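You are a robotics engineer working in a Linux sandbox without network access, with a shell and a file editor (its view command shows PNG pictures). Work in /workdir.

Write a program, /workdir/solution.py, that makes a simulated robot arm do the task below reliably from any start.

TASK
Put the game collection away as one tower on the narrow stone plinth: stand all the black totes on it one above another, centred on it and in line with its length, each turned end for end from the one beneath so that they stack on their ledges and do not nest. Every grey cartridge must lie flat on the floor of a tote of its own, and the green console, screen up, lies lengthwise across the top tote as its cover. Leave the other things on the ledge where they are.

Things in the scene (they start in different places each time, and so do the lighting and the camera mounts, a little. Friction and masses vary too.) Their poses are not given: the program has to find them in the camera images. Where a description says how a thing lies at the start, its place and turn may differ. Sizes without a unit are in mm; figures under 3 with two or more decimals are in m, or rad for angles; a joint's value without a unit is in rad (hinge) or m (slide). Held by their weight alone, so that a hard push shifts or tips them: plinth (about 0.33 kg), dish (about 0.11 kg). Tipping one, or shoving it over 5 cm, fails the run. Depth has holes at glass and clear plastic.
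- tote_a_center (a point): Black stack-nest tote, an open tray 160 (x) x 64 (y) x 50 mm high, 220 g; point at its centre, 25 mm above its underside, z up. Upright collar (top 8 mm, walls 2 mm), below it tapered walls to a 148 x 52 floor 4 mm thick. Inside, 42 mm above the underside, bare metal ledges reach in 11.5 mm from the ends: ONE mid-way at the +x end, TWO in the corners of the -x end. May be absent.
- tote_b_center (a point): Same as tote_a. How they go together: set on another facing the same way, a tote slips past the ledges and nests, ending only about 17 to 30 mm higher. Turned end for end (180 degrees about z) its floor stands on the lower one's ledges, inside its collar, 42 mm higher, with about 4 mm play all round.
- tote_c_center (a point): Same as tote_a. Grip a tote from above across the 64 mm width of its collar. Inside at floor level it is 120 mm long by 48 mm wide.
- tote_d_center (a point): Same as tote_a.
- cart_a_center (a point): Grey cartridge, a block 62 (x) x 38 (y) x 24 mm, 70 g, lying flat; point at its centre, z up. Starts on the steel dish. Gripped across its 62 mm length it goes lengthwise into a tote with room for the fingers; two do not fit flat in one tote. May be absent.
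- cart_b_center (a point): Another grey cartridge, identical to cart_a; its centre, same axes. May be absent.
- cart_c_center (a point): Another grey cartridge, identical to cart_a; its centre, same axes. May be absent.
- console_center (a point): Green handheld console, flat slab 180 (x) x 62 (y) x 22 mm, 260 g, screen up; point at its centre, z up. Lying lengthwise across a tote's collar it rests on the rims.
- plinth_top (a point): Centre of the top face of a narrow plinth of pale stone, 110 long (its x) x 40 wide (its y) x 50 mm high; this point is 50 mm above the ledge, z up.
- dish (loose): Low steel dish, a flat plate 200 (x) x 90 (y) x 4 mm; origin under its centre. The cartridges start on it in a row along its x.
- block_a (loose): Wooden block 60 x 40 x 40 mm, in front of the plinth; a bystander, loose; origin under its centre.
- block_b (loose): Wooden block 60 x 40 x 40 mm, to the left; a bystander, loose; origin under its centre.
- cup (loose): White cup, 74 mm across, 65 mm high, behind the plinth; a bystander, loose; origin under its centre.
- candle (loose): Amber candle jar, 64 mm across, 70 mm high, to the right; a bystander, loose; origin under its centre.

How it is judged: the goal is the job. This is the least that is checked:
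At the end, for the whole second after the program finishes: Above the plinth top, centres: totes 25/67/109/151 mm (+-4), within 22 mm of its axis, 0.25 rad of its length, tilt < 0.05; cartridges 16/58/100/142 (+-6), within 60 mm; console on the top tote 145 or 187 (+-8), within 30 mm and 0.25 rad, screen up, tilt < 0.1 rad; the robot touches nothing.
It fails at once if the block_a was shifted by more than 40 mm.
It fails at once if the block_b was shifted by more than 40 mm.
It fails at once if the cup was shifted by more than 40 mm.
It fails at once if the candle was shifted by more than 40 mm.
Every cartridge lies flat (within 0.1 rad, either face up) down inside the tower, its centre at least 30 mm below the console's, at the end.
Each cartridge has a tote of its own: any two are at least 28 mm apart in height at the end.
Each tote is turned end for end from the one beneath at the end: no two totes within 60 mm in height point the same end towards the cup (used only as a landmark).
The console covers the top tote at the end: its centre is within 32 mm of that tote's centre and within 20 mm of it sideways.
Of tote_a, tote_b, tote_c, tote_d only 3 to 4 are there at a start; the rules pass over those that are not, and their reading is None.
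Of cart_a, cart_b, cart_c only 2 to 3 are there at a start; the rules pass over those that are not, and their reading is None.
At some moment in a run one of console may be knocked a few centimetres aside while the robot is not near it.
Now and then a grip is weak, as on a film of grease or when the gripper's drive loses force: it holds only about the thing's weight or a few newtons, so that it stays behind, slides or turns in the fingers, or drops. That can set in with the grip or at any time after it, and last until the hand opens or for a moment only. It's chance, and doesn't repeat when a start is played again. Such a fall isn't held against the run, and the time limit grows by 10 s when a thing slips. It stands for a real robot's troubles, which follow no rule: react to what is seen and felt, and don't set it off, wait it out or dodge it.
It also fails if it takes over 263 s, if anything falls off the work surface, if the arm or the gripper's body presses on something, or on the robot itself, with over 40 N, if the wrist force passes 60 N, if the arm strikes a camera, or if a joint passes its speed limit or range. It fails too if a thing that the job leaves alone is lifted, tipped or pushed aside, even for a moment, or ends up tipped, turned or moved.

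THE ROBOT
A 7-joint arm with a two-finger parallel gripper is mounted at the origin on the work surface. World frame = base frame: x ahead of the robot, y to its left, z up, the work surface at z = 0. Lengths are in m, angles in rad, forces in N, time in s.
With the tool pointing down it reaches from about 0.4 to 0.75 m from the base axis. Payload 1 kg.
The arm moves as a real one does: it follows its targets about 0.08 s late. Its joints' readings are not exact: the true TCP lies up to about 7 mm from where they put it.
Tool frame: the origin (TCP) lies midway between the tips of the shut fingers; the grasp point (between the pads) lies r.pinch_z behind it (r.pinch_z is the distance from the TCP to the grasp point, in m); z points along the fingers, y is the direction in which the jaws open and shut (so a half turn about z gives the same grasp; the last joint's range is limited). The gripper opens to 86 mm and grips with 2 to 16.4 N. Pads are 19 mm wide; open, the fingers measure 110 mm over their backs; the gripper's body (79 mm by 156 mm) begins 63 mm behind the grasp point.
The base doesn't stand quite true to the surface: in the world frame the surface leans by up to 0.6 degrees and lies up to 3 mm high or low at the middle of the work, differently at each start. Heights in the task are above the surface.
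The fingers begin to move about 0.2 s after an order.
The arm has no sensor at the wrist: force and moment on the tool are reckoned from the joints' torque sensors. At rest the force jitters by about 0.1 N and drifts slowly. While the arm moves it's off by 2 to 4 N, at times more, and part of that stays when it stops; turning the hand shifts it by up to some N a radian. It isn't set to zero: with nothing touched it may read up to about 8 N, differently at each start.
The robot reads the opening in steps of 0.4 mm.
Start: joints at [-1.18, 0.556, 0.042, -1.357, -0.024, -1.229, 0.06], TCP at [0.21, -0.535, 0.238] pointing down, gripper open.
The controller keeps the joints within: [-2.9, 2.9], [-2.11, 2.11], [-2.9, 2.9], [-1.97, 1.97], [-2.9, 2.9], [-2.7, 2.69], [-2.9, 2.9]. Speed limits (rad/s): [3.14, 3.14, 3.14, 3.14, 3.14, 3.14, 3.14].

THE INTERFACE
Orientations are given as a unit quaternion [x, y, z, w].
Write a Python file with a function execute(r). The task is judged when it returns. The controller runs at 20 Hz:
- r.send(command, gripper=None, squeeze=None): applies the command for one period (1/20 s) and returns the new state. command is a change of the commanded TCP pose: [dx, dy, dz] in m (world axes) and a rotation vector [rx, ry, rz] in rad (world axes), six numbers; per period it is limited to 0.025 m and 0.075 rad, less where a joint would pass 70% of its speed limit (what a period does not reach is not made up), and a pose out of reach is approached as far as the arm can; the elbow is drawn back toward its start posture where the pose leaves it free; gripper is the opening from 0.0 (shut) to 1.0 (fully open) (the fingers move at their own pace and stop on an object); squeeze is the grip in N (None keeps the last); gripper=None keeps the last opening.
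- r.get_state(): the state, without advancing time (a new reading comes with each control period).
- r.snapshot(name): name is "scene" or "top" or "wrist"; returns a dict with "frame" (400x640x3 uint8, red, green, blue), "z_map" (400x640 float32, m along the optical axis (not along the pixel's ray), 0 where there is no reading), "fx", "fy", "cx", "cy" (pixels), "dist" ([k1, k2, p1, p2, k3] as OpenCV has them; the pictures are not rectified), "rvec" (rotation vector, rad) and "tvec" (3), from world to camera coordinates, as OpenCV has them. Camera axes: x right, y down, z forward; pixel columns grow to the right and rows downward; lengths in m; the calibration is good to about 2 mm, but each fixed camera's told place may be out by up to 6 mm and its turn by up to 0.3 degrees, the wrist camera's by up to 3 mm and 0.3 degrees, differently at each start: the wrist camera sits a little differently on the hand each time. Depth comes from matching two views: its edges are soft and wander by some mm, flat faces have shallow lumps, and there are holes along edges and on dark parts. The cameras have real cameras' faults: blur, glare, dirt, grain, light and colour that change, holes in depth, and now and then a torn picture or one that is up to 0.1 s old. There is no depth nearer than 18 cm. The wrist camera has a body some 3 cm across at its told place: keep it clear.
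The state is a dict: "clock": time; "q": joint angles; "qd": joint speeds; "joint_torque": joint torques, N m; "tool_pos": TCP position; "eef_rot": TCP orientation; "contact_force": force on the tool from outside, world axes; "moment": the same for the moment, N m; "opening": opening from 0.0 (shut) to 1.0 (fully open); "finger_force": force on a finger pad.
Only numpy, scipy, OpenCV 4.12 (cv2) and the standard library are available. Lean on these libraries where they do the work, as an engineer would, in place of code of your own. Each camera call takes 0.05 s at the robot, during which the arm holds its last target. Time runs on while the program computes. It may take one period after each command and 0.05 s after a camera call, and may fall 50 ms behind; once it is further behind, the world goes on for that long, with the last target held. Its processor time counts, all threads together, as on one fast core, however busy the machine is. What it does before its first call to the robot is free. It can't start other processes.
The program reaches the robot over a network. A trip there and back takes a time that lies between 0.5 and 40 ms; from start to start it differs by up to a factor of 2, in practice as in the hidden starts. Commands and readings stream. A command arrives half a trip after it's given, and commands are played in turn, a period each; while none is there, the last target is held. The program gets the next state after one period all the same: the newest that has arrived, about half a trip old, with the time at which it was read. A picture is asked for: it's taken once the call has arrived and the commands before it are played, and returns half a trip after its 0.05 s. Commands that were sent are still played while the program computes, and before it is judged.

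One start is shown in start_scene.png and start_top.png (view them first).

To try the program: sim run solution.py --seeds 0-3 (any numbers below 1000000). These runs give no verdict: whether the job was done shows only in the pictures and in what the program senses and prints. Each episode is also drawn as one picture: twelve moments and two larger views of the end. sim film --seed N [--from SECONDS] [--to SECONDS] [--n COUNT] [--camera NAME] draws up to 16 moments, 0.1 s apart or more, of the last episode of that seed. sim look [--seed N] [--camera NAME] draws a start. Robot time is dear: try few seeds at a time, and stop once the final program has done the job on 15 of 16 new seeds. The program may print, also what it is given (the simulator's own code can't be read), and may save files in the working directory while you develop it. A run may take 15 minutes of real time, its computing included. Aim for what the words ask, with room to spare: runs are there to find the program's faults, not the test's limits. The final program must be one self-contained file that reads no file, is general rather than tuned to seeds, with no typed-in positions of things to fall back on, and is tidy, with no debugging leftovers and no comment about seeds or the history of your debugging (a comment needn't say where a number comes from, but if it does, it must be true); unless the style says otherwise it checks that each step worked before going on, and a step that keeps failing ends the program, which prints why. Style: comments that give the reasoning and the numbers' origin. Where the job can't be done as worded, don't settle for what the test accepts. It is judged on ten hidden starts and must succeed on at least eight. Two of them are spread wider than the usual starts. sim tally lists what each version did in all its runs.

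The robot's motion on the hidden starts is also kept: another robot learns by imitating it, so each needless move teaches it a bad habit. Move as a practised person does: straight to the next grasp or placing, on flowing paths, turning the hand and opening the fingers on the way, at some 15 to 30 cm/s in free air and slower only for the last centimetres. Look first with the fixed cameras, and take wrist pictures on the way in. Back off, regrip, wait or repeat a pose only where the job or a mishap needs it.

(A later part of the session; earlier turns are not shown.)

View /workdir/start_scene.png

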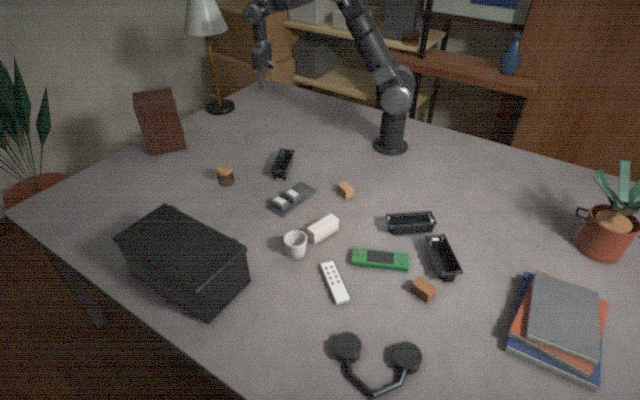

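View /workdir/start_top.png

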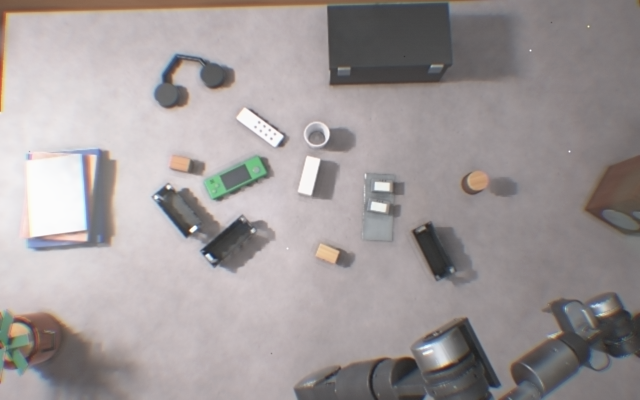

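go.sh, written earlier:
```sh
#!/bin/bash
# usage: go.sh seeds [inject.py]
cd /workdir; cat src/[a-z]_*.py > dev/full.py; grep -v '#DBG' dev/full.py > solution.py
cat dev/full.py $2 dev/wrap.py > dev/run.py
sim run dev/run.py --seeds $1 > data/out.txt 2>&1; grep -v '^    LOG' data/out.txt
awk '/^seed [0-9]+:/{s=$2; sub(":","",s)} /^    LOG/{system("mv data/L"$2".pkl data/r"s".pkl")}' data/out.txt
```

```bash
cd /workdir; python3 - <<'E'
s=open('src/b_view.py').read()
s=s.replace('''        The support is the share of points that lie on an edge, on the third best side:
        three sides fix the pose.''','''        The support is the share of points that lie on an edge, on the third best side
        in view: three sides fix the pose.''')
s=s.replace('''        shares = [on_edge[sides == k].sum() / max((sides == k).sum(), 8) for k in range(4)]
        return Fit(p, float(sorted(shares)[1]))''','''        shares = [on_edge[sides == k].mean() for k in range(4) if (sides == k).sum() >= 5]
        return Fit(p, float(sorted(shares)[-3:][0]) if len(shares) > 1 else 0.0)''')
open('src/b_view.py','w').write(s)

s=open('src/d_arm.py').read()
s=s.replace('''        if self.touching or np.hypot(*moving[:2]) > 0.03 or moving[3] > 0.2:''','''        climbing = self.targets[-1][2] > self.targets[0][2] + 0.0005
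        if self.touching or climbing or np.hypot(*moving[:2]) > 0.03 or moving[3:].max() > 0.2:''')
s=s.replace('''    def halt(self):''','''    def brake(self):
        """Give up the rest of the path; the filter brings the arm to rest."""
        self.path.clear()

    def halt(self):''')
open('src/d_arm.py','w').write(s)

s=open('src/e_job.py').read()
head=s[:s.index('# ---------------------------------------------------------------- the job')]
head=head.replace('''    loaded: bool = False        # a tote with a cartridge in it
''','''    loaded: bool = False        # a tote with a cartridge in it
    fallen: bool = False        # it may lie askew, and its pose is rough
''').replace('''def underside(kind, held):
    """Points under a held thing, in the hand's frame."""
    length, width, height = SIZE[kind]
    return apply(matrix(held), patch(-length / 2, length / 2, -width / 2, width / 2, -height))
''','''@lru_cache(maxsize=None)
def faces(kind):
    length, width, height = SIZE[kind]
    return np.vstack([patch(-length / 2, length / 2, -width / 2, width / 2, z, 0.016)
                      for z in (0, -height)])


def body(kind, p):
    """Points all over the top and the underside of a thing at pose p."""
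    return apply(matrix(p), faces(kind))


def tilt(p):
    return float(np.arccos(np.clip(np.cos(p[4]) * np.cos(p[5]), -1, 1)))


def finger_room(points, hand, width):
    """How far each pad can stand off a thing without the finger meeting one of the points."""
    local = apply(np.linalg.inv(matrix(hand)), points)
    beside = np.sort(np.abs(local[(np.abs(local[:, 0]) < 0.014) & (local[:, 2] > -0.002), 1]))
    # The fifth nearest point, as single readings stray. Near its tip a finger is 10 mm thick.
    gap = beside[4] - width / 2 if len(beside) > 4 else np.inf
    return min(gap - 0.012, FINGER_ROOM)
''')
open('src/e_hand.py','w').write(head)
E
rm src/e_job.py
cat > src/f_read.py <<'E'
# ---------------------------------------------------------------- reading wrist pictures
# Each reader returns None if the picture does not clearly show what was asked for.

def on_plane(plane, p, height):
    """Pose p laid parallel to a plane, `height` above it."""
    c, s = np.cos(p[3]), np.sin(p[3])
    return pose(p[0], p[1], level(plane, p) + height, p[3],
                -np.arctan(plane[0] * c + plane[1] * s), np.arctan(plane[1] * c - plane[0] * s))


def fit_rim(view, p, reach, sigma):
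    """Fit a tote's rim within `reach` of pose p, from coarse to fine."""
    outline = Outline(view, "tote")
    p = outline.search(p, 3, pose_grid(x=span(reach, 0.003), y=span(0.85 * reach, 0.003),
                                       yaw=span(10 * reach, 0.05)))
    p = outline.search(p, 1.2, pose_grid(x=span(0.003, 0.001), y=span(0.003, 0.001),
                                         yaw=span(0.036, 0.012)))
    return outline.refine(p, sigma)


def right_way_round(view, fit):
    """The fitted tote's pose with x towards its single ledge."""
    ledges = ledge_pattern(view, view.shine(), fit.pose, pose()[None])[0]
    if fit.support < 0.5 or abs(ledges) < 0.15:
        return None
    return fit.pose if ledges > 0 else end_for_end(fit.pose)


def read_tote(view, guess):
    """A tote that stands on the table."""
    table = view.table()
    if table is None:
        return None
    p = on_plane(table, guess, SIZE["tote"][2])
    return right_way_round(view, fit_rim(view, p, 0.021, (0.005, 0.005, 0.0015, 0.05, 0.005, 0.002)))


def read_fallen_tote(view, guess):
    """A tote that is open side up, but may lean on something or lie on top of it."""
    flat = read_tote(view, guess)
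    if flat is not None and rim_in_depth(view, flat):
        return flat
    # Its floor, or the top of a cartridge on that, gives the plane that the rim is parallel to.
    fits = []
    for along in (0.0, 0.042, -0.042):
        face = flat_face(view, compose(guess * (1, 1, 1, 1, 0, 0), pose(x=along)),
                         (guess[2] - 0.1, guess[2] + 0.01))
        if face is None or tilt(face.pose) > 0.8:
            continue
        normal = matrix(face.pose)[:3, 2]
        plane = np.r_[-normal[:2], normal @ face.pose[:3]] / normal[2]
        for rise in (SIZE["tote"][2] - TOTE_FLOOR, SIZE["tote"][2] - TOTE_FLOOR - SIZE["cartridge"][2]):
            fit = fit_rim(view, on_plane(plane, guess, rise / normal[2]), 0.03,
                          (0.005, 0.005, 0.002, 0.05, 0.02, 0.015))
            if rim_in_depth(view, fit.pose):
                fits.append(fit)
        if fits and max(fit.support for fit in fits) > 0.7:
            break
    return right_way_round(view, max(fits, key=lambda fit: fit.support)) if fits else None


def in_frame_of(view, p):
    points, ok = view.cloud(2)
    return apply(np.linalg.inv(matrix(p)), points[ok])


def rim_in_depth(view, p):
    """Whether depth agrees that a tote is at p: its walls reach the rim at both ends, no higher."""
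    local = in_frame_of(view, p)
    local = local[np.abs(outside_by(pose(), "tote", local) + 0.004) < 0.006]
    ends = [local[end * local[:, 0] > 0.04, 2] for end in (1, -1)]
    return all(len(z) > 15 and -0.009 < np.percentile(z, 85) < 0.004 for z in ends)


def contents(view, p):
    """What lies in the tote at pose p: None, or (pose of its top, whether it lies flat)."""
    local = in_frame_of(view, p)
    floor = TOTE_FLOOR - SIZE["tote"][2]
    local = local[(np.abs(local[:, :2]) < (0.055, 0.016)).all(1)]
    raised = local[local[:, 2] > floor + 0.014]
    # A cartridge covers over half of this strip of floor; stray readings cover far less.
    if len(raised) < max(40, 0.2 * len(local)):
        return None
    top = np.median(raised, 0)
    plane = fit_plane(raised, (0, 0, top[2]), (0.01, 0.003, 0.0015))
    flat = (plane is not None and np.hypot(*plane[:2]) < 0.08
            and abs(top[2] - floor - SIZE["cartridge"][2]) < 0.005)
    return compose(p, pose(*top)), flat


def read_block(view, kind, guess, tolerance=0.015):
    """The top of a solid thing near `guess`, if it has the right size."""
    face = flat_face(view, guess, (max(guess[2] - tolerance, 0.008), guess[2] + tolerance))
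    # Rounded edges make a face read 1 to 5 mm small.
    if face is None or max(abs(face.length + 0.002 - SIZE[kind][0]),
                           abs(face.width + 0.002 - SIZE[kind][1])) > 0.006:
        return None
    return end_for_end(face.pose) if abs(wrap(face.pose[3] - guess[3])) > np.pi / 2 else face.pose


def read_fallen_cartridge(view, guess):
    """A cartridge with any face up."""
    face = flat_face(view, guess, (max(guess[2] - 0.035, 0.010), guess[2] + 0.015))
    if face is None or not (0.028 < face.length < 0.072 and 0.014 < face.width < 0.046):
        return None
    length, width, height = SIZE["cartridge"]
    if face.width > 0.029:
        return face.pose
    if face.length > 0.046:     # on its side
        return compose(face.pose, pose(0, -height / 2, -width / 2, roll=np.pi / 2))
    return compose(compose(face.pose, pose(0, -height / 2, -length / 2, roll=np.pi / 2)),
                   pose(yaw=np.pi / 2))     # on its end


def read_thing(view, thing):
    if thing.kind == "tote":
        return (read_fallen_tote if thing.fallen else read_tote)(view, thing.pose)
    if thing.kind == "cartridge" and thing.fallen:
        return read_fallen_cartridge(view, thing.pose)
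    return read_block(view, thing.kind, thing.pose, 0.07 if thing.fallen else 0.015)


def read_held(view, kind, guess):
    """A tote or the console between the fingers, where it may have slid or swung."""
    outline = Outline(view, kind)
    # The pads fix its yaw and roll; its y varies with the camera's mount alone.
    sigma = (0.004, 0.003, 0.003, 0.01, 0.03, 0.002)
    fit = outline.refine(outline.search(guess, 1.5, pose_grid(
        x=span(0.004, 0.001), y=span(0.005, 0.001), z=span(0.004, 0.002))), sigma)
    if fit.support < 0.7:
        p = outline.search(pose(guess[0], fit.pose[1], guess[2]), 3, pose_grid(
            x=span(0.016, 0.002), z=span(0.014, 0.0035) - 0.007, pitch=span(0.6, 0.05)))
        p = outline.search(p, 1.5, pose_grid(x=span(0.003, 0.001), y=span(0.003, 0.001),
                                             z=span(0.003, 0.0015), pitch=span(0.04, 0.02)))
        fit = max(fit, outline.refine(p, sigma), key=lambda f: f.support)
    return fit.pose if fit.support >= 0.5 else None


def screen_is_up(view, p):
    green = view.look_up(view.greenness(), apply(matrix(p), patch(-0.02, 0.02, -0.012, 0.012)))
    return np.median(green) < 0.1


E
cat > src/g_world.py <<'E'
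# ---------------------------------------------------------------- what is where

class World:
    """What is known of the table, in the coordinates that the wrist camera gives."""

    def __init__(self, survey, scene):
        console, plinths = survey.console(), survey.find("plinth", 0.2)
        if console is None or not plinths:
            raise Mishap("the top camera does not show the plinth and the console")
        self.plinth = plinths[0][0]
        free = np.minimum(outside_by(console, "console", GRID),
                          outside_by(self.plinth, "plinth", GRID)) > 0.01
        totes = survey.totes(free)
        for p in totes:
            free &= outside_by(p, "tote", GRID) > 0.01
        cartridges = survey.cartridges(free, scene)
        if len(totes) < 3 or len(cartridges) < 2:
            raise Mishap(f"only {len(totes)} totes and {len(cartridges)} cartridges are seen")

        # The hand will face outward at the tower, in the middle of the wrist's range.
        outward = np.arctan2(self.plinth[1], self.plinth[0])
        self.plinth[3] = outward + wrap(self.plinth[3] - outward, np.pi)
        self.totes = [Thing("tote", p) for p in totes]              # not yet on the tower
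        self.cartridges = [Thing("cartridge", p) for p in cartridges]   # not yet in a tote
        self.console = Thing("console", console)
        self.tower = []         # stacked totes; their poses have x along the plinth's
        self.ground = survey.plane.copy()
        self.shift = np.zeros(2)    # from the top camera's coordinates to the wrist camera's

        # All else that stands on the table. Thin rims read low, hence a quarter more.
        self.clutter = cv2.medianBlur(survey.heights, 3) * 1.25
        self.clutter[self.clutter < 0.014] = 0
        self.clutter[outside_by(self.plinth, "plinth", GRID) < 0.014] = 0
        for thing in self.loose():
            self.clutter[outside_by(thing.pose, thing.kind, GRID) < 0.014] = 0
        # The dish is too thin to show. It is 200 mm long and lies under the cartridges.
        for p in cartridges:
            across = np.abs((GRID - p[:2]) @ (np.cos(p[3]), np.sin(p[3])))
            dish = (np.linalg.norm(GRID - p[:2], axis=2) < 0.17) & (across < 0.065)
            self.clutter[dish] = np.maximum(self.clutter[dish], 0.004)

    def loose(self, but=None):
        return [t for t in self.totes + self.cartridges + [self.console] if t is not but]

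    def top(self):
        """Pose of the surface that the next thing goes onto."""
        return (self.tower[-1].pose if self.tower else self.plinth).copy()

    def shifted(self, grid):
        return np.roll(grid, np.rint(self.shift / CELL).astype(int), (0, 1))

    def register(self, plinth):
        """Take the wrist camera's plinth; the top camera is off by as much nearly everywhere."""
        error = (plinth - self.plinth) * (1, 1, 1, 0, 0, 0)
        self.plinth, self.shift = plinth, error[:2]
        self.ground[2] += error[2]
        self.clutter = self.shifted(self.clutter)
        for thing in self.loose():
            thing.pose += error

    def skyline(self, margin, but=None):
        """Map of heights above the table, with everything widened by `margin`."""
        heights = self.clutter.copy()
        for thing in self.loose(but) + self.tower + [Thing("plinth", self.plinth)]:
            points = body(thing.kind, thing.pose)
            box = np.zeros(heights.shape, np.uint8)
            cv2.fillConvexPoly(box, cv2.convexHull(np.c_[cells(points)[::-1]].astype(np.int32)), 1)
            height = points[:, 2].max() - level(self.ground, thing.pose)
            heights[(box > 0) & (heights < height)] = height
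        size = 2 * round(margin / CELL) + 1
        return cv2.dilate(heights, cv2.getStructuringElement(cv2.MORPH_ELLIPSE, (size, size)))

    def tower_gap(self, thing, hand, totes=None):
        """Least gap to the tower (or to one of that many totes) in gripping and lifting a thing."""
        totes = len(self.tower) if totes is None else totes
        rim = self.plinth[2] + totes * TOTE_STEP + COLLAR
        if totes == 0 or thing.pose[2] > rim + 0.01:
            return np.inf
        points = apply(matrix(hand), np.vstack([HAND, fingers(MAX_OPENING)]))
        gaps = outside_by(self.plinth, "tote", points[points[:, 2] < rim + 0.006])
        past = outside_by(self.plinth, "tote", body(thing.kind, thing.pose)) + TOWER_ROOM / 2
        return np.r_[gaps, past].min()

    def clear_grasp(self, thing, way, totes=None, reach=0.024):
        """The grasp, moved along the thing no more than the tower demands, and the gap left."""
        best = None
        for shift in sorted(span(reach, 0.006), key=abs):
            hand = compose(grasps(thing)[way], pose(x=shift))
            gap = self.tower_gap(thing, hand, totes)
            if best is None or gap > best[1] + 0.001:
                best = hand, gap
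            if gap >= TOWER_ROOM or thing.kind == "cartridge":
                break
        return best

    def free_spot(self, thing, near, room):
        """Nearest bare patch of that radius, away from the tower and within easy reach."""
        bare = cv2.distanceTransform((self.skyline(0, thing) == 0).astype(np.uint8), cv2.DIST_L2, 5)
        cost = np.linalg.norm(GRID - near[:2], axis=2) + 20 * np.maximum(room - bare * CELL, 0)
        usable = ((GRID_RADIUS > 0.42) & (GRID_RADIUS < 0.70) & (GRID[..., 0] > 0.22)
                  & (np.linalg.norm(GRID - self.plinth[:2], axis=2) > 0.22))
        xy = GRID[usable][cost[usable].argmin()]
        return pose(*xy, level(self.ground, xy))

    def stray(self, heights, thing):
        """Rough pose of a lost thing: the likeliest lump in `heights` that should not be there."""
        expected = self.skyline(0.012, thing)
        if thing.kind == "cartridge":
            for tote in self.totes + self.tower[-1:]:
                local = apply(np.linalg.inv(matrix(tote.pose)), np.dstack([GRID, 0 * GRID_RADIUS]))
                floor = tote.pose[2] - level(self.ground, tote.pose) - SIZE["tote"][2] + TOTE_FLOOR
                expected[(np.abs(local[..., :2]) < (0.054, 0.017)).all(-1)] = (
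                    floor + tote.loaded * SIZE["cartridge"][2])
        extra = (heights > expected + 0.011).astype(np.uint8)
        # A tote shows only as a ring, which closing fills; opening removes slivers.
        lumps = cv2.morphologyEx(extra, cv2.MORPH_CLOSE, cv2.getStructuringElement(
            cv2.MORPH_ELLIPSE, (17, 17) if thing.kind == "tote" else (3, 3)))
        count, labels = cv2.connectedComponents(cv2.morphologyEx(lumps, cv2.MORPH_OPEN, np.ones((3, 3))))
        options = []
        for lump in (labels == k for k in range(1, count)):
            if not (lump & (extra > 0)).any():
                continue
            xy, sides, degrees = cv2.minAreaRect((GRID[lump] * 1000).astype(np.float32))
            yaw = np.radians(degrees + 90 * (sides[0] < sides[1]))
            misfit = np.abs(np.log((np.sort(sides)[::-1] / 1000 + CELL) / SIZE[thing.kind][:2])).sum()
            xy = np.array(xy) / 1000
            top = level(self.ground, xy) + np.percentile(heights[lump & (extra > 0)], 92)
            if misfit < 1.1:
                options.append((misfit + 2 * apart(xy, thing.pose), pose(*xy, top, yaw)))
        return min(options, key=lambda option: option[0])[1] if options else None


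E
cat > src/h_robot.py <<'E'
# ---------------------------------------------------------------- looking, picking and placing

class Robot:
    """The moves that the job is made of."""

    def __init__(self, r):
        self.r, self.arm = r, Arm(r)
        self.thing = self.held = None   # what is in the hand, and its pose in the hand's frame
        for tries_left in (2, 1, 0):
            try:
                self.world = World(self.survey(), View([r.snapshot("scene")]))
                break
            except Mishap as reason:
                if not tries_left:
                    raise GiveUp(reason)
        # The arm is at rest, so its reading and the picture belong together.
        camera = View([r.snapshot("wrist")]).camera
        self.arm.state = r.get_state()
        self.mount = np.linalg.solve(matrix(self.arm.measured()), camera)

    def survey(self):
        # The noise and the holes in depth differ from shot to shot; four average well.
        return Survey(View([self.r.snapshot("top") for _ in range(4)]))

    def look(self, in_hand_frame=False):
        """A wrist picture, with the fingers and the gripper's body masked out."""
        view = View([self.r.snapshot("wrist")])
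        if in_hand_frame:
            view.camera = self.mount
        hand = view.camera @ np.linalg.inv(self.mount)
        inner = self.arm.opening / 2 - 0.003
        for side in (1, -1):
            corners = itertools.product((-0.014, 0.014), (side * inner, side * 0.06), (-0.002, 0.06))
            view.hide(apply(hand, np.array(list(corners))))
        view.hidden[370:] = 1
        return view

    def observe(self, what, reader, in_hand_frame=False):
        """Pictures until `reader` makes sense of one: some are torn or blurred."""
        for _ in range(3):
            view = self.look(in_hand_frame)
            result = reader(view)
            if result is not None:
                return result, view
            self.arm.brake()
            self.arm.run(settle=3)
        raise NotSeen(f"the wrist camera does not find {what}")

    def travel(self, goal):
        """Extend the path to goal by the lowest arc that clears everything."""
        arm, start = self.arm, self.arm.goal
        turn = np.linalg.norm((goal - start)[3:])
        if apart(start, goal) < 0.006 and turn < 0.08:
            return arm.line(goal, CLIMB_SPEED)
        seconds = max(np.linalg.norm((goal - start)[:3]) / TRAVEL_SPEED, turn / TURN_SPEED)
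        path = np.linspace(start, goal, int(np.ceil(seconds / DT)) + 1)
        # Bow out where the straight line would come nearer the base than the arm can fold.
        radius = np.linalg.norm(path[:, :2], axis=1)
        bow = max(0.0, min(0.42, radius[0], radius[-1]) - radius.min())
        path[:, :2] *= (1 + bow * np.sin(np.linspace(0, np.pi, len(path))) / radius)[:, None]

        # 16 mm to the sides and 15 to 20 mm below cover the errors of the map and of the
        # arm. A load gets 30 mm, as it may sag in a weak grip.
        parts = [HAND - (0, 0, 0.015), fingers(MAX_OPENING) - (0, 0, 0.02)]
        if self.thing:
            parts.append(body(self.thing.kind, self.held) - (0, 0, 0.03))
        points = apply(matrix(path), np.vstack(parts))
        tops = self.world.skyline(0.016, self.thing)[cells(points)] + level(self.world.ground, points)
        needed = path[:, 2] + (tops - points[..., 2]).max(1)
        # The filter cuts corners, so each height is needed a little earlier and later too.
        needed = cv2.dilate(needed[None], np.ones((1, 5)))[0]
        # What cannot be climbed on the way is climbed straight up first; likewise coming down.
        climbed = np.arange(len(path)) * CLIMB_SPEED * DT
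        first, last = (needed - climbed).max(), (needed - climbed[::-1]).max()
        needed[0], needed[-1] = max(start[2], first), max(goal[2], last)
        path[:, 2] = upper_hull(needed)
        arm.line(path[0], 1.3 * CLIMB_SPEED)
        arm.path.extend(path[1:])
        arm.line(goal, CLIMB_SPEED)

    def come_in(self, hand, sink, speed=LOOK_SPEED, opening=None):
        """Travel to `sink` above a hand pose and return while still sinking towards it.

        A picture may be 0.1 s old, so it is only good once the sideways motion is over.
        """
        arm = self.arm
        self.travel(hand + pose(z=sink))
        if opening:
            arm.run(lambda: len(arm.path) < 14)     # by then it is clear of the last thing
            arm.open_to(opening)
        arm.run()
        arm.line(hand, speed)
        arm.run(lambda: apart(arm.targets[0], hand) < 0.0015 and arm.sideways_speed() < 0.025
                and abs(arm.targets[0][3] - hand[3]) < 0.01, settle=12)

    def inspect(self, thing, hand, opening):
        """Come in over a grasp and measure the thing; returns the picture."""
        world = self.world
        look = hand.copy()
        look[2] = thing.pose[2] + LOOK_HEIGHT + 0.02 * thing.fallen
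        # A little back from the grasp the fingers hide less, if the tower allows it.
        back = compose(look, pose(x=-0.018))
        if world.tower_gap(thing, back) > TOWER_ROOM:
            look = back
        elif world.tower_gap(thing, look) < 0.6 * TOWER_ROOM:
            look[2] = max(look[2], world.top()[2] + 0.02)
        self.come_in(look, 0.027, opening=opening)
        thing.pose, view = self.observe(f"the {thing.kind}", lambda v: read_thing(v, thing))
        self.arm.brake()
        return view

    @staticmethod
    def neighbours(view, thing):
        """Points of the picture that do not belong to the thing."""
        points, ok = view.cloud(3)
        points = points[ok]
        half = np.array(SIZE[thing.kind]) / 2
        local = apply(np.linalg.inv(matrix(thing.pose)), points) + (0, 0, half[2])
        return points[(np.abs(local) > half + 0.006).any(1)]

    def usual_grasp(self, view, thing, way):
        """Grasp that keeps the fingers off the neighbours and the hand off the tower.

        Returns the hand's pose and the room beside each pad.
        """
        points, middle = self.neighbours(view, thing), grasps(thing)[way]
        points = points[np.linalg.norm(points[:, :2] - middle[:2], axis=1) < 0.12]

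        def rate(shift):
            hand = compose(middle, pose(x=shift))
            hand[2] -= shift * np.tan(thing.pose[4]) * np.cos(hand[3] - thing.pose[3])
            room = finger_room(points, hand, GRIP[thing.kind].width)
            gap = min(self.world.tower_gap(thing, hand), TOWER_ROOM)
            return room + 2 * gap - 0.12 * abs(shift), hand, room, gap

        # Off the middle, a thing's weight twists it in the fingers; so only if need be.
        best = rate(0.0)
        if best[0] < FINGER_ROOM + 2 * TOWER_ROOM - 0.002:
            reach = {"cartridge": 0.006, "tote": 0.036, "console": 0.06}[thing.kind]
            best = max(map(rate, span(reach, 0.006)), key=lambda option: option[0])
        if best[3] < 0.4 * TOWER_ROOM:
            raise Mishap(f"the {thing.kind} is too close to the tower")
        return best[1:3]

    def any_grasp(self, view, cartridge):
        """For a cartridge that lies badly: hand pose, room beside each pad, and width."""
        points, m = self.neighbours(view, cartridge), matrix(cartridge.pose)
        size = np.array(SIZE["cartridge"])
        centre = m[:3, 3] - m[:3, 2] * size[2] / 2
        top = centre[2] + (size / 2 / np.maximum(np.abs(m[2, :3]), 1e-6)).min()
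        options = []
        for axis, flip, depth in itertools.product((0, 1), (1, -1), (0.018, 0.012)):
            jaw = flip * m[:3, axis]
            if abs(jaw[2]) > 0.75:
                continue
            hand = pose(centre[0], centre[1], top - depth, facing(centre, np.arctan2(-jaw[0], jaw[1])),
                        roll=np.clip(np.arcsin(jaw[2]), -0.25, 0.25))
            room = finger_room(points, hand, size[axis])
            cost = (0.001 * effort(self.arm.goal, hand) + 0.01 * abs(jaw[2]) - room - 0.3 * depth
                    - min(self.world.tower_gap(cartridge, hand), TOWER_ROOM))
            options.append((cost, hand, room, size[axis]))
        return min(options, key=lambda option: option[0])[1:]

    def grip(self, thing, hand, room, width):
        """Go down from the looking pose, close the fingers and begin to lift."""
        arm, above = self.arm, max(thing.pose[2] - hand[2], 0.012)
        arm.open_to(width + 2 * max(room, 0.004))
        hand[3] = arm.goal[3] + wrap(hand[3] - arm.goal[3])
        hand[3] = hand[3] if abs(hand[3] - np.arctan2(hand[1], hand[0])) < 3.4 else facing(hand, hand[3])
        if abs(hand[3] - arm.goal[3]) > 0.5 or self.world.tower_gap(thing, hand) < 0.025:
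            arm.line(np.r_[hand[:2], arm.goal[2] - 0.005, hand[3:]], 0.13)
        # Be in line 3 cm before the fingertips reach the thing's top: the filter cuts the corner.
        arm.line(hand + pose(z=above + 0.03), 0.14)
        arm.line(hand + pose(z=above), 0.14)
        arm.line(hand, 0.08)
        # The fingers take 0.2 s to start, so they are ordered while the arm still settles.
        if arm.run(lambda: arm.push()[2] > 6 and arm.measured()[2] < hand[2] + above + 0.04, settle=4):
            arm.halt()
            raise Mishap(f"a finger met something beside the {thing.kind}")
        if not arm.close_on(width):
            raise Mishap(f"the fingers missed the {thing.kind}")
        # The pads have centred it and squared it to themselves.
        held = np.linalg.solve(matrix(arm.measured()), matrix(thing.pose))
        if thing.kind != "cartridge" and held[0, 0] < 0:
            held = held @ matrix(pose(yaw=np.pi))   # while it is held, its x is the hand's
        axis = np.abs(held[1, :3]).argmax()
        square = Rotation.align_vectors([[0, np.sign(held[1, axis]), 0]], [held[:3, axis]])[0]
        held[:3, :3], held[1, 3] = square.as_matrix() @ held[:3, :3], 0
        self.thing, self.held = thing, pose_of(held)
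        arm.rise_to(hand[2] + 0.012, 0.1)

    def hand_for(self, target):
        """Hand pose that puts the held thing at target. The pads hold it level sideways."""
        hand = compose(target, inverse(self.held))
        hand[3], hand[5] = facing(hand, hand[3]), 0
        return hand

    def set_down(self, hand, entry, early):
        """Lower the load until it bears.

        It is in line from `entry` above its seat; bearing more than `early` above it is a jam.
        """
        arm = self.arm
        arm.brake()
        arm.line(hand + pose(z=np.clip(arm.goal[2] - hand[2] - 0.008, entry + 0.004, entry + 0.016)), 0.1)
        arm.line(hand + pose(z=entry + 0.003), 0.06)
        # Go on as soon as the arm has got in line; as a rule it has by the end of this path.
        felt = arm.run(lambda: arm.push()[2] > 6)
        felt = felt or arm.run(lambda: apart(arm.measured(), hand) < (0.002 if entry < 0.02 else 0.004),
                               settle=12) and arm.push()[2] > 6
        if not felt:
            arm.line(hand + pose(z=0.004), 0.04 if entry < 0.02 else 0.09)
            arm.line(hand - pose(z=0.006), 0.016)
            # At a steady speed the force reading is good to about 1 N.
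            felt = arm.run(lambda: arm.push()[2] > (3 if arm.measured()[2] < hand[2] + 0.012 else 4.5),
                           settle=6)
        arm.halt()
        short = arm.measured()[2] - hand[2]
        print(f"   down felt={felt} short={short*1e3:.1f} err={((arm.measured()-hand)[:2]*1e3).round(1)}")  #DBG
        if felt and short > early:
            raise Mishap(f"the {self.thing.kind} caught {short * 1000:.0f} mm above its seat")

    def release(self, room):
        """Open the fingers by `room` each, and note where the thing was left."""
        self.thing.pose, self.thing.fallen = compose(self.arm.measured(), self.held), False
        self.arm.let_go(self.arm.held_width + 2 * room)
        self.thing = None

    def put_aside(self):
        """Lay the held thing on a bare patch of the table, as level as the wrist allows."""
        thing, arm = self.thing, self.arm
        up = matrix(self.held)[:3, 2]
        up *= -1 if up[2] < 0 else 1
        # A cartridge falls flat from up to 57 degrees (atan 38/24), so 50 degrees of wrist do.
        pitch = np.clip(-np.arctan2(up[0], up[2]), -0.87, 0.87)
        spot = self.world.free_spot(thing, arm.goal, 0.06 if thing.kind == "cartridge"
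                                    and abs(pitch) < 0.4 else 0.11)
        hand = pose(spot[0], spot[1], 0, facing(spot, arm.goal[3]), pitch)
        lowest = min(body(thing.kind, compose(hand, self.held))[:, 2].min(), -0.008)
        hand[2] = spot[2] - lowest
        self.come_in(hand + pose(z=0.03), 0.01)
        self.set_down(hand - pose(z=0.003), 0.012, np.inf)
        self.release(FINGER_ROOM)
        turned = thing.kind == "tote" and self.way == 1
        thing.pose = on_plane(self.world.ground, pose(*thing.pose[:2], yaw=hand[3] + self.held[3] + np.pi * turned),
                              SIZE[thing.kind][2])
        thing.fallen = thing.kind == "cartridge"
        arm.rise_to(hand[2] + 0.04)


E
cat > src/i_job.py <<'E'
# ---------------------------------------------------------------- the job

class Job(Robot):
    """Chooses each step from what is known, and mends what goes wrong."""

    def __init__(self, r):
        super().__init__(r)
        self.way = None         # which of grasps() the tote in the hand was taken with
        self.next_way = None    # which one the next tote needs; the first is free
        self.busy_with = None
        self.covered = False

    def run(self):
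        world = self.world
        print(f"found {len(world.totes)} totes and {len(world.cartridges)} cartridges")
        step, failures = self.measure_plinth, 0
        while step:
            progress = self.progress()
            try:
                step()
                step = self.next_step()
            except Mishap as mishap:
                print("mishap:", mishap)
                failures += 1
                if failures > 7:
                    raise GiveUp(f"a step keeps failing: {mishap}")
                if step != self.measure_plinth:
                    step = partial(self.recover, mishap)
            if self.progress() > progress:
                failures = 0
            if self.arm.state["clock"] > 250:
                raise GiveUp("the time is up")
        print("the tower is complete")

    def progress(self):
        return len(self.world.tower) - len(self.world.cartridges)

    def next_step(self):
        world = self.world
        if self.covered:
            return None
        # What has fallen may lie on top of something else, so it comes first.
        for tote in world.totes:
            if tote.fallen and world.cartridges and not any(c.fallen for c in world.cartridges):
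                return partial(self.move_aside, tote)
        if world.cartridges:
            return self.load_tote
        if not world.totes:
            return self.cover
        tote, way, blocked = self.choose_tote()
        # Whatever the finished tower would put out of the hand's reach is moved while it can be.
        if len(world.tower) < 2:
            count = len(world.tower) + len(world.totes)
            if max(world.clear_grasp(world.console, w, count)[1] for w in (0, 1)) < TOWER_ROOM:
                blocked = world.console
            if blocked:
                return partial(self.move_aside, blocked)
        return partial(self.stack_tote, tote, way)

    # ------------------------------------------------------------ choices

    def choose_loading(self, start, cartridges):
        """The cartridge, grasp, tote and hand yaw over the tote that are quickest from here."""
        world, options = self.world, []
        for cartridge, tote in itertools.product(cartridges, world.totes):
            for (way, grasp), turn in itertools.product(enumerate(grasps(cartridge)), (1, -1)):
                over = hand_over(tote.pose, tote.pose[3] + turn * np.pi / 2)
                # Unless this is the last cartridge, the hand has to come back to the dish.
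                trips = 2 if len(world.cartridges) > 1 else 1
                cost = effort(start, grasp) + trips * effort(grasp, over)
                cost += 30 * (world.tower_gap(cartridge, grasp) < TOWER_ROOM)
                cost += 30 * (world.tower_gap(tote, over - pose(z=0.04)) < TOWER_ROOM)
                if not tote.loaded:
                    options.append((cost, cartridge, way, tote, over[3]))
        if not options:
            raise GiveUp("no empty tote is left for a cartridge")
        return min(options, key=lambda option: option[0])[1:]

    def choose_tote(self):
        """First tote and grasp of the best order, and a tote that even it cannot reach."""
        world = self.world
        start, over = self.arm.goal, hand_over(world.plinth, world.plinth[3])
        cost, blocked = {}, {}
        for tote, way in itertools.product(world.totes, (0, 1)):
            grasp = grasps(tote)[way]
            far = apart(grasp, over) > 0.21
            for k in range(len(world.totes)):
                gap = np.inf if far else world.tower_gap(tote, grasp, len(world.tower) + k)
                blocked[tote, way, k] = gap < TOWER_ROOM
                cost[tote, way, k] = (effort(over if k else start, grasp) + effort(grasp, over)
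                                      + 30 * blocked[tote, way, k] + 40 * (tote.fallen and k > 0))
        # The hand always faces the same way at the tower, so the grasps must alternate.
        plans = [[(tote, (first + k) % 2, k) for k, tote in enumerate(order)]
                 for order in itertools.permutations(world.totes)
                 for first in ((self.next_way,) if world.tower else (0, 1))]
        best = min(plans, key=lambda plan: sum(cost[key] for key in plan))
        return best[0][0], best[0][1], next((key[0] for key in best if blocked[key]), None)

    def choose_way(self, thing, then):
        options = [self.world.clear_grasp(thing, way, reach=0.06) for way in (0, 1)]
        return int(np.argmin([effort(self.arm.goal, hand) + (effort(hand, then) if then is not None else 0)
                              + 50 * apart(hand, thing.pose) + 3000 * max(TOWER_ROOM - gap, 0)
                              for hand, gap in options]))

    # ------------------------------------------------------------ the steps

    def measure_plinth(self):
        """Look at the plinth on the way to the dish; later the tote in the hand hides it."""
        world = self.world
        over = hand_over(world.plinth, world.plinth[3], 0.13)
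        first = self.choose_loading(over, world.cartridges)[0]
        side = np.clip(compose(inverse(over), first.pose)[1], -0.10, 0.10)
        self.come_in(compose(over, pose(-0.03, side)), 0.02, 0.05)
        seen, _ = self.observe("the plinth", lambda v: read_block(v, "plinth", world.plinth, 0.022))
        self.arm.brake()
        world.register(seen)

    def pick(self, thing, way):
        """Measure a tote or the console on the way in and take it."""
        world, width = self.world, GRIP[thing.kind].width
        self.busy_with = thing
        view = self.inspect(thing, world.clear_grasp(thing, way, reach=0.06)[0], width + 2 * FINGER_ROOM)
        if thing.kind == "console" and not screen_is_up(view, thing.pose):
            raise GiveUp("the console lies on its screen")
        # The top camera may have mistaken a tote's ends; the hand then turns on its way down.
        if thing.kind == "tote" and not self.check_contents(view, thing) and tilt(thing.pose) < 0.1:
            return False
        self.grip(thing, *self.usual_grasp(view, thing, way), width)
        self.way = way
        return True

    def check_contents(self, view, tote):
        """False if a fall has left the tote's cartridge askew or thrown it out."""
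        inside = contents(view, tote.pose)
        print("   contents", tote.loaded, inside and (compose(inverse(tote.pose), inside[0])[:3].round(4), inside[1]))  #DBG
        if not tote.loaded or (inside and inside[1]) or tilt(tote.pose) > 0.1:
            return True
        print("mishap: a cartridge no longer lies flat in its tote")
        tote.loaded = tote.fallen = False
        cartridge = Thing("cartridge", (inside[0] if inside else tote.pose).copy(), fallen=True)
        self.world.cartridges.append(cartridge)
        if inside is None:
            self.locate(cartridge)
        return False

    def load_tote(self):
        world, arm = self.world, self.arm
        fallen = [c for c in world.cartridges if c.fallen]
        cartridge, way, tote, yaw = self.choose_loading(arm.goal, fallen or world.cartridges)
        self.busy_with, width = cartridge, GRIP["cartridge"].width
        view = self.inspect(cartridge, grasps(cartridge)[way], width + 2 * FINGER_ROOM)
        if cartridge.fallen:
            if self.has_fallen_into_place(cartridge):
                return
            way = self.choose_way(cartridge, None)
        hand, room = self.usual_grasp(view, cartridge, way)
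        if tilt(cartridge.pose) > 0.25 or (cartridge.fallen and room < 0.003):
            self.grip(cartridge, *self.any_grasp(view, cartridge))
            return self.put_aside()
        self.grip(cartridge, hand, room, width)

        # Stay back far enough for the camera to see the whole rim past the cartridge.
        self.come_in(compose(pose(*tote.pose[:3], yaw), pose(x=-0.028, z=0.058)), 0.025)
        self.busy_with = tote
        tote.pose, _ = self.observe("the tote", lambda v: read_tote(v, tote.pose))
        self.busy_with = cartridge
        depth = SIZE["tote"][2] - TOTE_FLOOR
        hand = pose(*tote.pose[:2], yaw=yaw + wrap(tote.pose[3] + np.pi / 2 - yaw, np.pi))
        hand[:2] -= compose(hand, self.held)[:2] - hand[:2]
        hand[2] = tote.pose[2] - depth - body("cartridge", self.held)[:, 2].min()
        # Even if it has slid or turned a little, it falls flat from 2 cm.
        self.set_down(hand, depth, early=0.02)
        self.release(0.006)
        world.cartridges.remove(cartridge)
        tote.loaded = True
        arm.rise_to(tote.pose[2], 0.15)

    def has_fallen_into_place(self, cartridge):
        """Count a cartridge as done if it lies flat in an empty tote."""
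        for tote in self.world.totes:
            inside = outside_by(tote.pose, "tote", cartridge.pose) < -0.015
            down = cartridge.pose[2] < level(self.world.ground, tote.pose) + 0.034
            if inside and down and not tote.loaded and tilt(cartridge.pose) < 0.07:
                self.world.cartridges.remove(cartridge)
                tote.loaded = True
                return True
        return False

    def put_on_tower(self, rise, entry):
        """Carry the held thing over the tower, see how it sits in the hand, and lower it."""
        kind, target = self.thing.kind, self.world.top() + pose(z=rise)
        for last_try in (False, True):
            self.come_in(self.hand_for(target) + pose(z=entry + 0.022), 0.014, 0.045)
            held, _ = self.observe(f"the {kind} in the hand", lambda v: read_held(v, kind, self.held),
                                   in_hand_frame=True)
            print(f"   held {self.held.round(4)} -> {held.round(4)}")  #DBG
            swung = np.abs(body(kind, held) - body(kind, self.held))[:, 2].max() > 0.008
            self.held = held
            if abs(held[4]) > 0.45:
                raise Mishap(f"the {kind} has swung round in the fingers")
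            if swung:
                self.arm.brake()
                self.arm.line(self.hand_for(target) + pose(z=entry + 0.022), 0.1)
            try:
                self.set_down(self.hand_for(target), entry, early=0.005 if entry > 0.004 else 0.008)
                return self.release(0.011)
            except Mishap as mishap:
                if last_try or isinstance(mishap, Dropped):
                    raise
                print("mishap:", mishap)

    def stack_tote(self, tote, way):
        world = self.world
        if not self.pick(tote, way):
            return
        if world.tower:
            self.put_on_tower(TOTE_STEP, COLLAR)
        else:
            self.put_on_tower(SIZE["tote"][2], 0.002)
        tote.fallen = True      # until it is seen to stand well
        # Seen from just where it was seen in the hand, so that the errors are the same.
        seen, _ = self.observe("the tote on the tower", lambda v: read_held(v, "tote", self.held),
                               in_hand_frame=True)
        tote.pose = compose(self.arm.measured(), seen)
        if not self.accept_on_tower(tote, way):
            raise Mishap("the tote does not stand well on the tower")

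    def accept_on_tower(self, tote, way):
        """Add a tote to the tower if it is seated: perched on the rim it would be 8 mm high."""
        world = self.world
        p = tote.pose if abs(wrap(tote.pose[3] - world.plinth[3])) < np.pi / 2 else end_for_end(tote.pose)
        off = compose(inverse(world.top()), p) - pose(z=TOTE_STEP if world.tower else SIZE["tote"][2])
        print(f"   tower off {(off*1e3).round(1)}")  #DBG
        if (np.abs(off) > (0.007, 0.006, 0.0045, 0.08, 0.045, 0.06)).any():
            return False
        tote.pose, tote.fallen = np.r_[p[:3], facing(p, p[3]), world.plinth[4:]], False
        world.totes.remove(tote)
        world.tower.append(tote)
        self.next_way = 1 - way
        return True

    def cover(self):
        world, console = self.world, self.world.console
        if not console.fallen:
            self.follow_console()
        self.pick(console, self.choose_way(console, hand_over(world.plinth, world.plinth[3])))
        self.put_on_tower(SIZE["console"][2], 0.002)
        console.fallen = True   # until it is seen to lie well
        self.arm.rise_to(console.pose[2] + LOOK_HEIGHT)
        self.arm.run(settle=7)
        console.pose, view = self.observe("the console on the tower",
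                                          lambda v: read_block(v, "console", console.pose))
        if not self.accept_as_cover(view):
            raise Mishap("the console does not lie well on the tower")

    def accept_as_cover(self, view):
        world, p = self.world, self.world.console.pose
        off = compose(inverse(world.top()), p) - pose(z=SIZE["console"][2])
        off[3] = wrap(off[3], np.pi)
        print(f"   console off {(off*1e3).round(1)}")  #DBG
        self.covered = (not world.totes and screen_is_up(view, p)
                        and (np.abs(off) < (0.012, 0.008, 0.006, 0.1, 0.05, 0.06)).all())
        return self.covered

    def follow_console(self):
        """The console may have been knocked aside; the top camera shows if it has."""
        world, view = self.world, View([self.r.snapshot("top")])
        near = world.console.pose - pose(*world.shift)
        points = patch(-0.17, 0.17, -0.17, 0.17, step=0.004) + near[:3]
        green = points[view.look_up(view.greenness(), points) > 0.08]
        if len(green) < 100:
            return
        xy, sides, degrees = cv2.minAreaRect((green[:, :2] * 1000).astype(np.float32))
        # Any other size means that the arm hides a part; the wrist camera will have to find it.
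        if np.abs(np.sort(sides)[::-1] / 1000 - SIZE["console"][:2]).max() < 0.014:
            yaw = np.radians(degrees + 90 * (sides[0] < sides[1]))
            print("   console moved", (np.array(xy) / 1000 - near[:2]).round(3))  #DBG
            world.console.pose[:2] = np.array(xy) / 1000 + world.shift
            world.console.pose[3] = yaw

    def move_aside(self, thing):
        print(f"moving the {thing.kind} to a clear place")
        if self.pick(thing, self.choose_way(thing, None)):
            self.put_aside()

    # ------------------------------------------------------------ after a mishap

    def recover(self, mishap):
        """Get the hand free and empty, and find again whatever may have moved."""
        arm, world, thing = self.arm, self.world, self.thing or self.busy_with
        arm.brake()
        arm.touching = False
        if self.thing and arm.held_width:
            sought = self.busy_with
            self.put_aside()
            if sought is not thing:
                self.locate(sought)
            elif thing.kind != "cartridge" and world.tower:
                self.check_tower()
            return
        dropped, self.thing = self.thing is not None, None
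        if dropped:
            falling = compose(arm.measured(), self.held)
            stayed = apart(falling, thing.pose) < 0.012 and falling[2] < thing.pose[2] + 0.05
            # Opened among the neighbours, the fingers must keep to the room they had.
            arm.open_to(GRIP[thing.kind].width + 2 * FINGER_ROOM)
            thing.fallen = True
            if stayed:
                return
            thing.pose = pose(*falling[:2], level(world.ground, falling) + SIZE[thing.kind][2], falling[3])
        elif not isinstance(mishap, NotSeen) and not thing.fallen:
            arm.let_go(GRIP[thing.kind].width + 2 * FINGER_ROOM)
            return      # the next try begins with a fresh look anyway
        else:
            arm.let_go(max(arm.opening, GRIP[thing.kind].width + 2 * FINGER_ROOM))
        self.locate(thing)

    def locate(self, thing):
        """Find a lost thing, with the wrist camera or else with the arm out of the top camera's way."""
        world, arm = self.world, self.arm
        self.busy_with, thing.fallen = thing, True
        by_tower = apart(thing.pose, world.plinth) < 0.17
        height = max(0.22, world.top()[2] + 0.14) if by_tower else 0.22
        xy = thing.pose[:2] * np.clip(0.68 / np.hypot(*thing.pose[:2]), 0, 1)
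        self.come_in(compose(pose(*xy, height, facing(xy, arm.goal[3])), pose(x=-0.02)), 0.0)
        view = self.look()
        points, ok = view.cloud()
        table = view.table()
        heights = np.zeros(GRID_RADIUS.shape, np.float32)
        np.maximum.at(heights, cells(points[ok]),
                      points[ok][:, 2] - level(world.ground if table is None else table, points[ok]))
        found = world.stray(cv2.medianBlur(heights, 3), thing)
        if found is None:
            side = np.copysign(1.1, thing.pose[1])
            self.come_in(pose(0.52 * np.cos(side), 0.52 * np.sin(side), 0.25, side), 0.0)
            found = world.stray(world.shifted(self.survey().heights), thing)
        print("   located", thing.kind, found)  #DBG
        if found is None:
            raise NotSeen(f"the {thing.kind} is nowhere to be seen")
        thing.pose = found
        if by_tower and world.tower and apart(found, world.plinth) > 0.05:
            self.check_tower()

    def check_tower(self):
        """Measure the tower's top again, as a knock may have shifted it."""
        top = self.world.tower[-1]
        self.come_in(compose(hand_over(top.pose, top.pose[3], LOOK_HEIGHT), pose(x=-0.01)), 0.01)
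        try:
            seen, _ = self.observe("the tower", lambda v: read_tower(v, top.pose))
        except NotSeen:
            raise GiveUp("the tower has been knocked over")
        print("   tower now", (compose(inverse(top.pose), seen) * 1e3).round(1))  #DBG
        top.pose[[0, 1, 3]] = seen[[0, 1, 3]]


def execute(r):
    try:
        Job(r).run()
    except GiveUp as reason:
        print("stopped:", reason)
E
python3 - <<'E'
s=open('/workdir/src/a_base.py').read()
s=s.replace("import lru_cache","import lru_cache, partial").replace('''class GiveUp''','''class NotSeen(Mishap):
    """A thing is not where it was thought to be."""


class GiveUp''')
open('/workdir/src/a_base.py','w').write(s)
s=open('/workdir/src/f_read.py').read()
s=s.replace('''def in_frame_of''','''def read_tower(view, guess):
    """The top tote of the tower, which should be about where it was."""
    fit = fit_rim(view, guess, 0.012, (0.005, 0.005, 0.002, 0.05, 0.01, 0.005))
    return fit.pose if fit.support >= 0.5 and rim_in_depth(view, fit.pose) else None


def in_frame_of''')
open('/workdir/src/f_read.py','w').write(s)
s=open('/workdir/src/i_job.py').read()
s=s.replace('''            raise GiveUp("the console lies on its screen")
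''','''            raise GiveUp("the console lies on its screen")
        if thing.kind == "console" and thing.fallen and self.accept_as_cover(view):
            return False
''').replace('''        self.grip(thing, *self.usual_grasp(view, thing, way), width)
''','''        if thing.kind == "tote" and thing.fallen and self.has_fallen_onto_tower(thing):
            return False
        self.grip(thing, *self.usual_grasp(view, thing, way), width)
''').replace('''    def cover(self):''','''    def has_fallen_onto_tower(self, tote):
        way = int(abs(wrap(tote.pose[3] - self.world.plinth[3])) > np.pi / 2)
        return (not self.world.cartridges and (not self.world.tower or way == self.next_way)
                and self.accept_on_tower(tote, way))

    def cover(self):''').replace('''        self.pick(console, self.choose_way(console, hand_over(world.plinth, world.plinth[3])))
''','''        if not self.pick(console, self.choose_way(console, hand_over(world.plinth, world.plinth[3]))):
            return
''')
open('/workdir/src/i_job.py','w').write(s)
E
dev/go.sh 8-11
```

```text
seed 8: ran (62.21 s, 0.78 s of it while the program computed)
  peaks (forces smoothed over 0.04 s; joint_speed as a share of its limit): {'wrist_N': 11.64, 'joint_speed': 0.44}
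  printed:
    [  0.0] found 4 totes and 2 cartridges
    [  6.3] mishap: it slipped out of the fingers
    [  9.2] mishap: it slipped out of the fingers
    [ 15.3]    down felt=True short=0.7 err=[-0.4 -1. ]
    [ 22.6]    down felt=True short=0.1 err=[-2.2 -1.8]
    [ 24.8]    contents True (array([-0.0023, -0.    , -0.0212]), np.True_)
    [ 28.3]    held [-0.0006  0.      0.0174  0.     -0.0101  0.    ] -> [-0.0004  0.0014  0.0179 -0.0011 -0.0041 -0.    ]
    [ 29.3]    down felt=True short=0.1 err=[ 0.1 -0.2]
    [ 29.7]    tower off [-0.4 -0.  -0.5 -3.2  3.1 -5.8]
    [ 31.7]    contents True (array([ 0.0005, -0.0001, -0.0204]), np.True_)
    [ 35.2]    held [ 0.      0.      0.0174 -0.      0.0127 -0.    ] -> [ 0.0007  0.0014  0.0182 -0.0047  0.0248  0.0001]
    [ 36.5]    down felt=True short=-0.5 err=[0.3 0.4]
    [ 36.8]    tower off [-0.3  0.2 -0.6 -1.3 -0.4 -5.8]
    [ 38.3]    contents False None
    [ 42.1]    held [ 0.0005  0.      0.0175 -0.      0.0097 -0.    ] -> [ 0.0014  0.0014  0.0183 -0.0015  0.014   0.    ]
    [ 43.2]    down felt=True short=0.9 err=[ 0.2 -0.1]
    [ 43.5]    tower off [ 0.2 -0.1  0.4 -2.8 11.3 -6.2]
    [ 46.2]    contents False None
    [ 50.6]    held [-0.0001  0.      0.0179 -0.      0.0056  0.    ] -> [ 0.0003  0.0011  0.019  -0.0025  0.0268 -0.0001]
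    [ 51.8]    down felt=True short=0.5 err=[0.6 0.2]
    [ 52.1]    tower off [ 0.2 -0.1 -0.4 -3.9  6.8 -7.1]
    [ 52.1]    console moved [0.022 0.039]
    [ 58.3]    held [-0.0005  0.      0.0146 -0.      0.021   0.    ] -> [ 0.0001  0.0017  0.0104 -0.0007  0.0237  0.0001]
    [ 59.5]    down felt=True short=-3.5 err=[-0.1 -0.8]
    [ 60.7]    console off [ -1.   -0.    0.9  -0.4   2.7 -10.4]
    [ 60.7] the tower is complete
seed 9: stopped at 79.51 s: the program stopped with an error, or used up its computing time (79.51 s, 0.71 s of it while the program computed)
  peaks (forces smoothed over 0.04 s; joint_speed as a share of its limit): {'wrist_N': 7.42, 'joint_speed': 0.48}
  printed:
    Traceback (most recent call last):
      File "/workdir/dev/run.py", line 1678, in execute
        _pr('LOG',nm); _pk.dump(_LOG,open(f'/workdir/data/L{nm}.pkl','wb'))
                       ~~~~~~~~^^^^^^^^^^^^^^^^^^^^^^^^^^^^^^^^^^^^^^^^^^^^
    OSError: [Errno 27] File too large
    [  0.0] found 4 totes and 3 cartridges
    [ 10.8]    down felt=True short=-0.7 err=[-1.7  1.2]
    [ 18.4]    down felt=True short=-0.7 err=[-2.   0.5]
    [ 26.8]    down felt=True short=-0.4 err=[-0.8 -0. ]
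    [ 29.2]    contents False None
    [ 33.2]    held [-0.0003  0.      0.0166 -0.      0.0086  0.    ] -> [ 0.0004 -0.0009  0.0204  0.0008  0.0209  0.    ]
    [ 34.3]    down felt=True short=0.4 err=[-0.  -0.2]
    [ 34.6]    tower off [-0.5 -0.1  0.9 -0.1  3.  -3.9]
    [ 37.8]    contents True (array([ 0.0004, -0.0004, -0.0219]), np.True_)
    [ 42.7]    held [-0.0005  0.      0.0183  0.     -0.0146 -0.    ] -> [-0.0012 -0.001   0.019   0.0027 -0.0113  0.    ]
    [ 43.9]    down felt=True short=0.0 err=[-2.1 -0.1]
    [ 44.2]    tower off [-1.4 -0.   0.3  1.2  9.4 -4.5]
    [ 45.9]    contents True (array([-0.0059, -0.0004, -0.0164]), np.False_)
    [ 45.9] mishap: a cartridge no longer lies flat in its tote
    [ 49.8] mishap: the wrist camera does not find the tote
    [ 51.4]    located tote [ 0.4630433  -0.17241187  0.04782053  0.59475924  0.          0.        ]
    [ 54.3]    contents True (array([-0.0004,  0.0003, -0.0196]), np.True_)
    [ 54.3]    tower off [-141.8 -189.5 -137.6  361.8    3.1    3.4]
    [ 60.4]    held [ 0.0014  0.      0.0177  0.      0.0176 -0.    ] -> [ 0.0029 -0.0009  0.0209  0.0007  0.0123  0.0001]
    [ 61.6]    down felt=True short=-0.7 err=[-0.1  0.1]
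    [ 62.0]    tower off [-0.7  0.5 -0.6  0.9  4.5 -4.1]
    [ 64.4]    contents True (array([ 0.0013, -0.    , -0.0223]), np.True_)
    [ 69.0]    held [-0.0008  0.      0.0178  0.     -0.0091 -0.    ] -> [-0.002  -0.0009  0.0178 -0.0028 -0.0097  0.    ]
    [ 70.2]    down felt=True short=-0.3 err=[-0.  -0.2]
    [ 70.5]    tower off [ 0.  -0.3 -0.5 -0.3  2.  -3.6]
    [ 70.5]    console moved [-0.036 -0.04 ]
    [ 76.8]    held [ 0.0005  0.      0.0153  0.      0.008  -0.    ] -> [ 0.     -0.0007  0.0115  0.0007  0.0072 -0.    ]
    [ 78.1]    down felt=False short=-3.9 err=[ 0.2 -0.5]
    [ 79.3]    console off [-0.2  0.7 -0.1 -5.5 -0.5 -9.3]
    [ 79.3] the tower is complete
seed 10: ran (74.12 s, 0.71 s of it while the program computed)
  peaks (forces smoothed over 0.04 s; joint_speed as a share of its limit): {'wrist_N': 7.69, 'joint_speed': 0.38}
  printed:
    [  0.0] found 3 totes and 3 cartridges
    [ 10.9]    down felt=True short=0.2 err=[-1.4 -0.7]
    [ 19.5]    down felt=True short=1.1 err=[-0.6  0.1]
    [ 25.1] mishap: it slipped out of the fingers
    [ 33.2]    down felt=True short=1.2 err=[-0.8  0.3]
    [ 33.5] moving the console to a clear place
    [ 39.1]    down felt=True short=3.1 err=[-0.8 -1.3]
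    [ 41.1]    contents True (array([-0.0003,  0.0001, -0.0199]), np.True_)
    [ 45.0]    held [0.0002 0.     0.0176 0.     0.009  0.    ] -> [ 0.0008  0.0017  0.0156 -0.005   0.0147  0.0001]
    [ 46.7]    down felt=False short=-3.8 err=[ 0.4 -0.3]
    [ 47.0]    tower off [-0.5 -0.7 -1.4  0.  22.7  5.6]
    [ 49.5]    contents True (array([-0.0004,  0.    , -0.02  ]), np.True_)
    [ 53.5]    held [0.0005 0.     0.0181 0.     0.0097 0.    ] -> [ 0.0014  0.0017  0.0155 -0.004   0.0132  0.0001]
    [ 54.8]    down felt=True short=-2.8 err=[-0.1 -0. ]
    [ 55.2]    tower off [-1.3 -0.5  0.6  2.5  5.2  5. ]
    [ 58.0]    contents True (array([-0.0008,  0.0005, -0.0194]), np.True_)
    [ 62.4]    held [-0.0002  0.      0.0178  0.     -0.0012  0.    ] -> [-0.0009  0.0021  0.019  -0.0047  0.0056  0.    ]
    [ 63.7]    down felt=True short=-0.0 err=[0.1 0. ]
    [ 64.0]    tower off [-0.7 -1.  -0.4 -0.5  9.2  4.8]
    [ 64.0]    console moved [0.041 0.068]
    [ 69.7]    held [ 0.007   0.      0.0154 -0.      0.023   0.    ] -> [ 0.0077  0.0024  0.0103 -0.0059  0.0282  0.    ]
    [ 71.4]    down felt=False short=-4.0 err=[-0.3 -1.8]
    [ 72.6]    console off [-1.  -1.2  1.3 -1.9  1.3  6. ]
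    [ 72.6] the tower is complete
seed 11: ran (49.34 s, 0.8 s of it while the program computed)
  peaks (forces smoothed over 0.04 s; joint_speed as a share of its limit): {'wrist_N': 9.34, 'joint_speed': 0.47}
  printed:
    [  0.0] found 3 totes and 2 cartridges
    [  9.4]    down felt=True short=0.7 err=[-0.9 -0.6]
    [ 17.4]    down felt=True short=1.5 err=[-0.3 -0.5]
    [ 19.7]    contents True (array([ 0.0038,  0.0002, -0.0199]), np.True_)
    [ 23.2]    held [ 0.      0.      0.0174  0.     -0.0008  0.    ] -> [ 0.0002 -0.0007  0.0178 -0.0012  0.0057  0.0001]
    [ 24.4]    down felt=True short=-0.7 err=[ 0. -0.]
    [ 24.7]    tower off [-0.3 -0.7 -1.  -3.1  4.   7.4]
    [ 27.1]    contents False None
    [ 31.0]    held [-0.0011  0.      0.0204  0.     -0.0139  0.    ] -> [-0.0021 -0.0007  0.0225 -0.0016  0.0049 -0.    ]
    [ 32.2]    down felt=True short=0.6 err=[ 0.2 -0.2]
    [ 32.5]    tower off [ 0.2 -0.3  0.3 -4.4 -0.3  7. ]
    [ 34.4]    contents True (array([ 0.0024, -0.0001, -0.0186]), np.True_)
    [ 38.2]    held [-0.0002  0.      0.0186  0.      0.009   0.    ] -> [ 0.0007 -0.0008  0.0202 -0.0007  0.0117 -0.    ]
    [ 39.4]    down felt=True short=-0.6 err=[ 0.1 -0. ]
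    [ 39.7]    tower off [-0.  -0.1 -0.6 -3.6  7.4  7. ]
    [ 45.3]    held [ 0.0005  0.      0.0157 -0.      0.0085 -0.    ] -> [ 0.0002 -0.0003  0.0088 -0.0002 -0.0022  0.    ]
    [ 46.6]    down felt=False short=-4.9 err=[0.5 0.2]
    [ 47.8]    console off [-0.  -0.6  1.9  4.1 -0.9 -6.1]
    [ 47.8] the tower is complete
seed 8 drawn, picture: /workdir/pics/film_22_8.png
seed 9 drawn, picture: /workdir/pics/film_22_9.png
seed 10 drawn, picture: /workdir/pics/film_22_10.png
seed 11 drawn, picture: /workdir/pics/film_22_11.png
4 run
```

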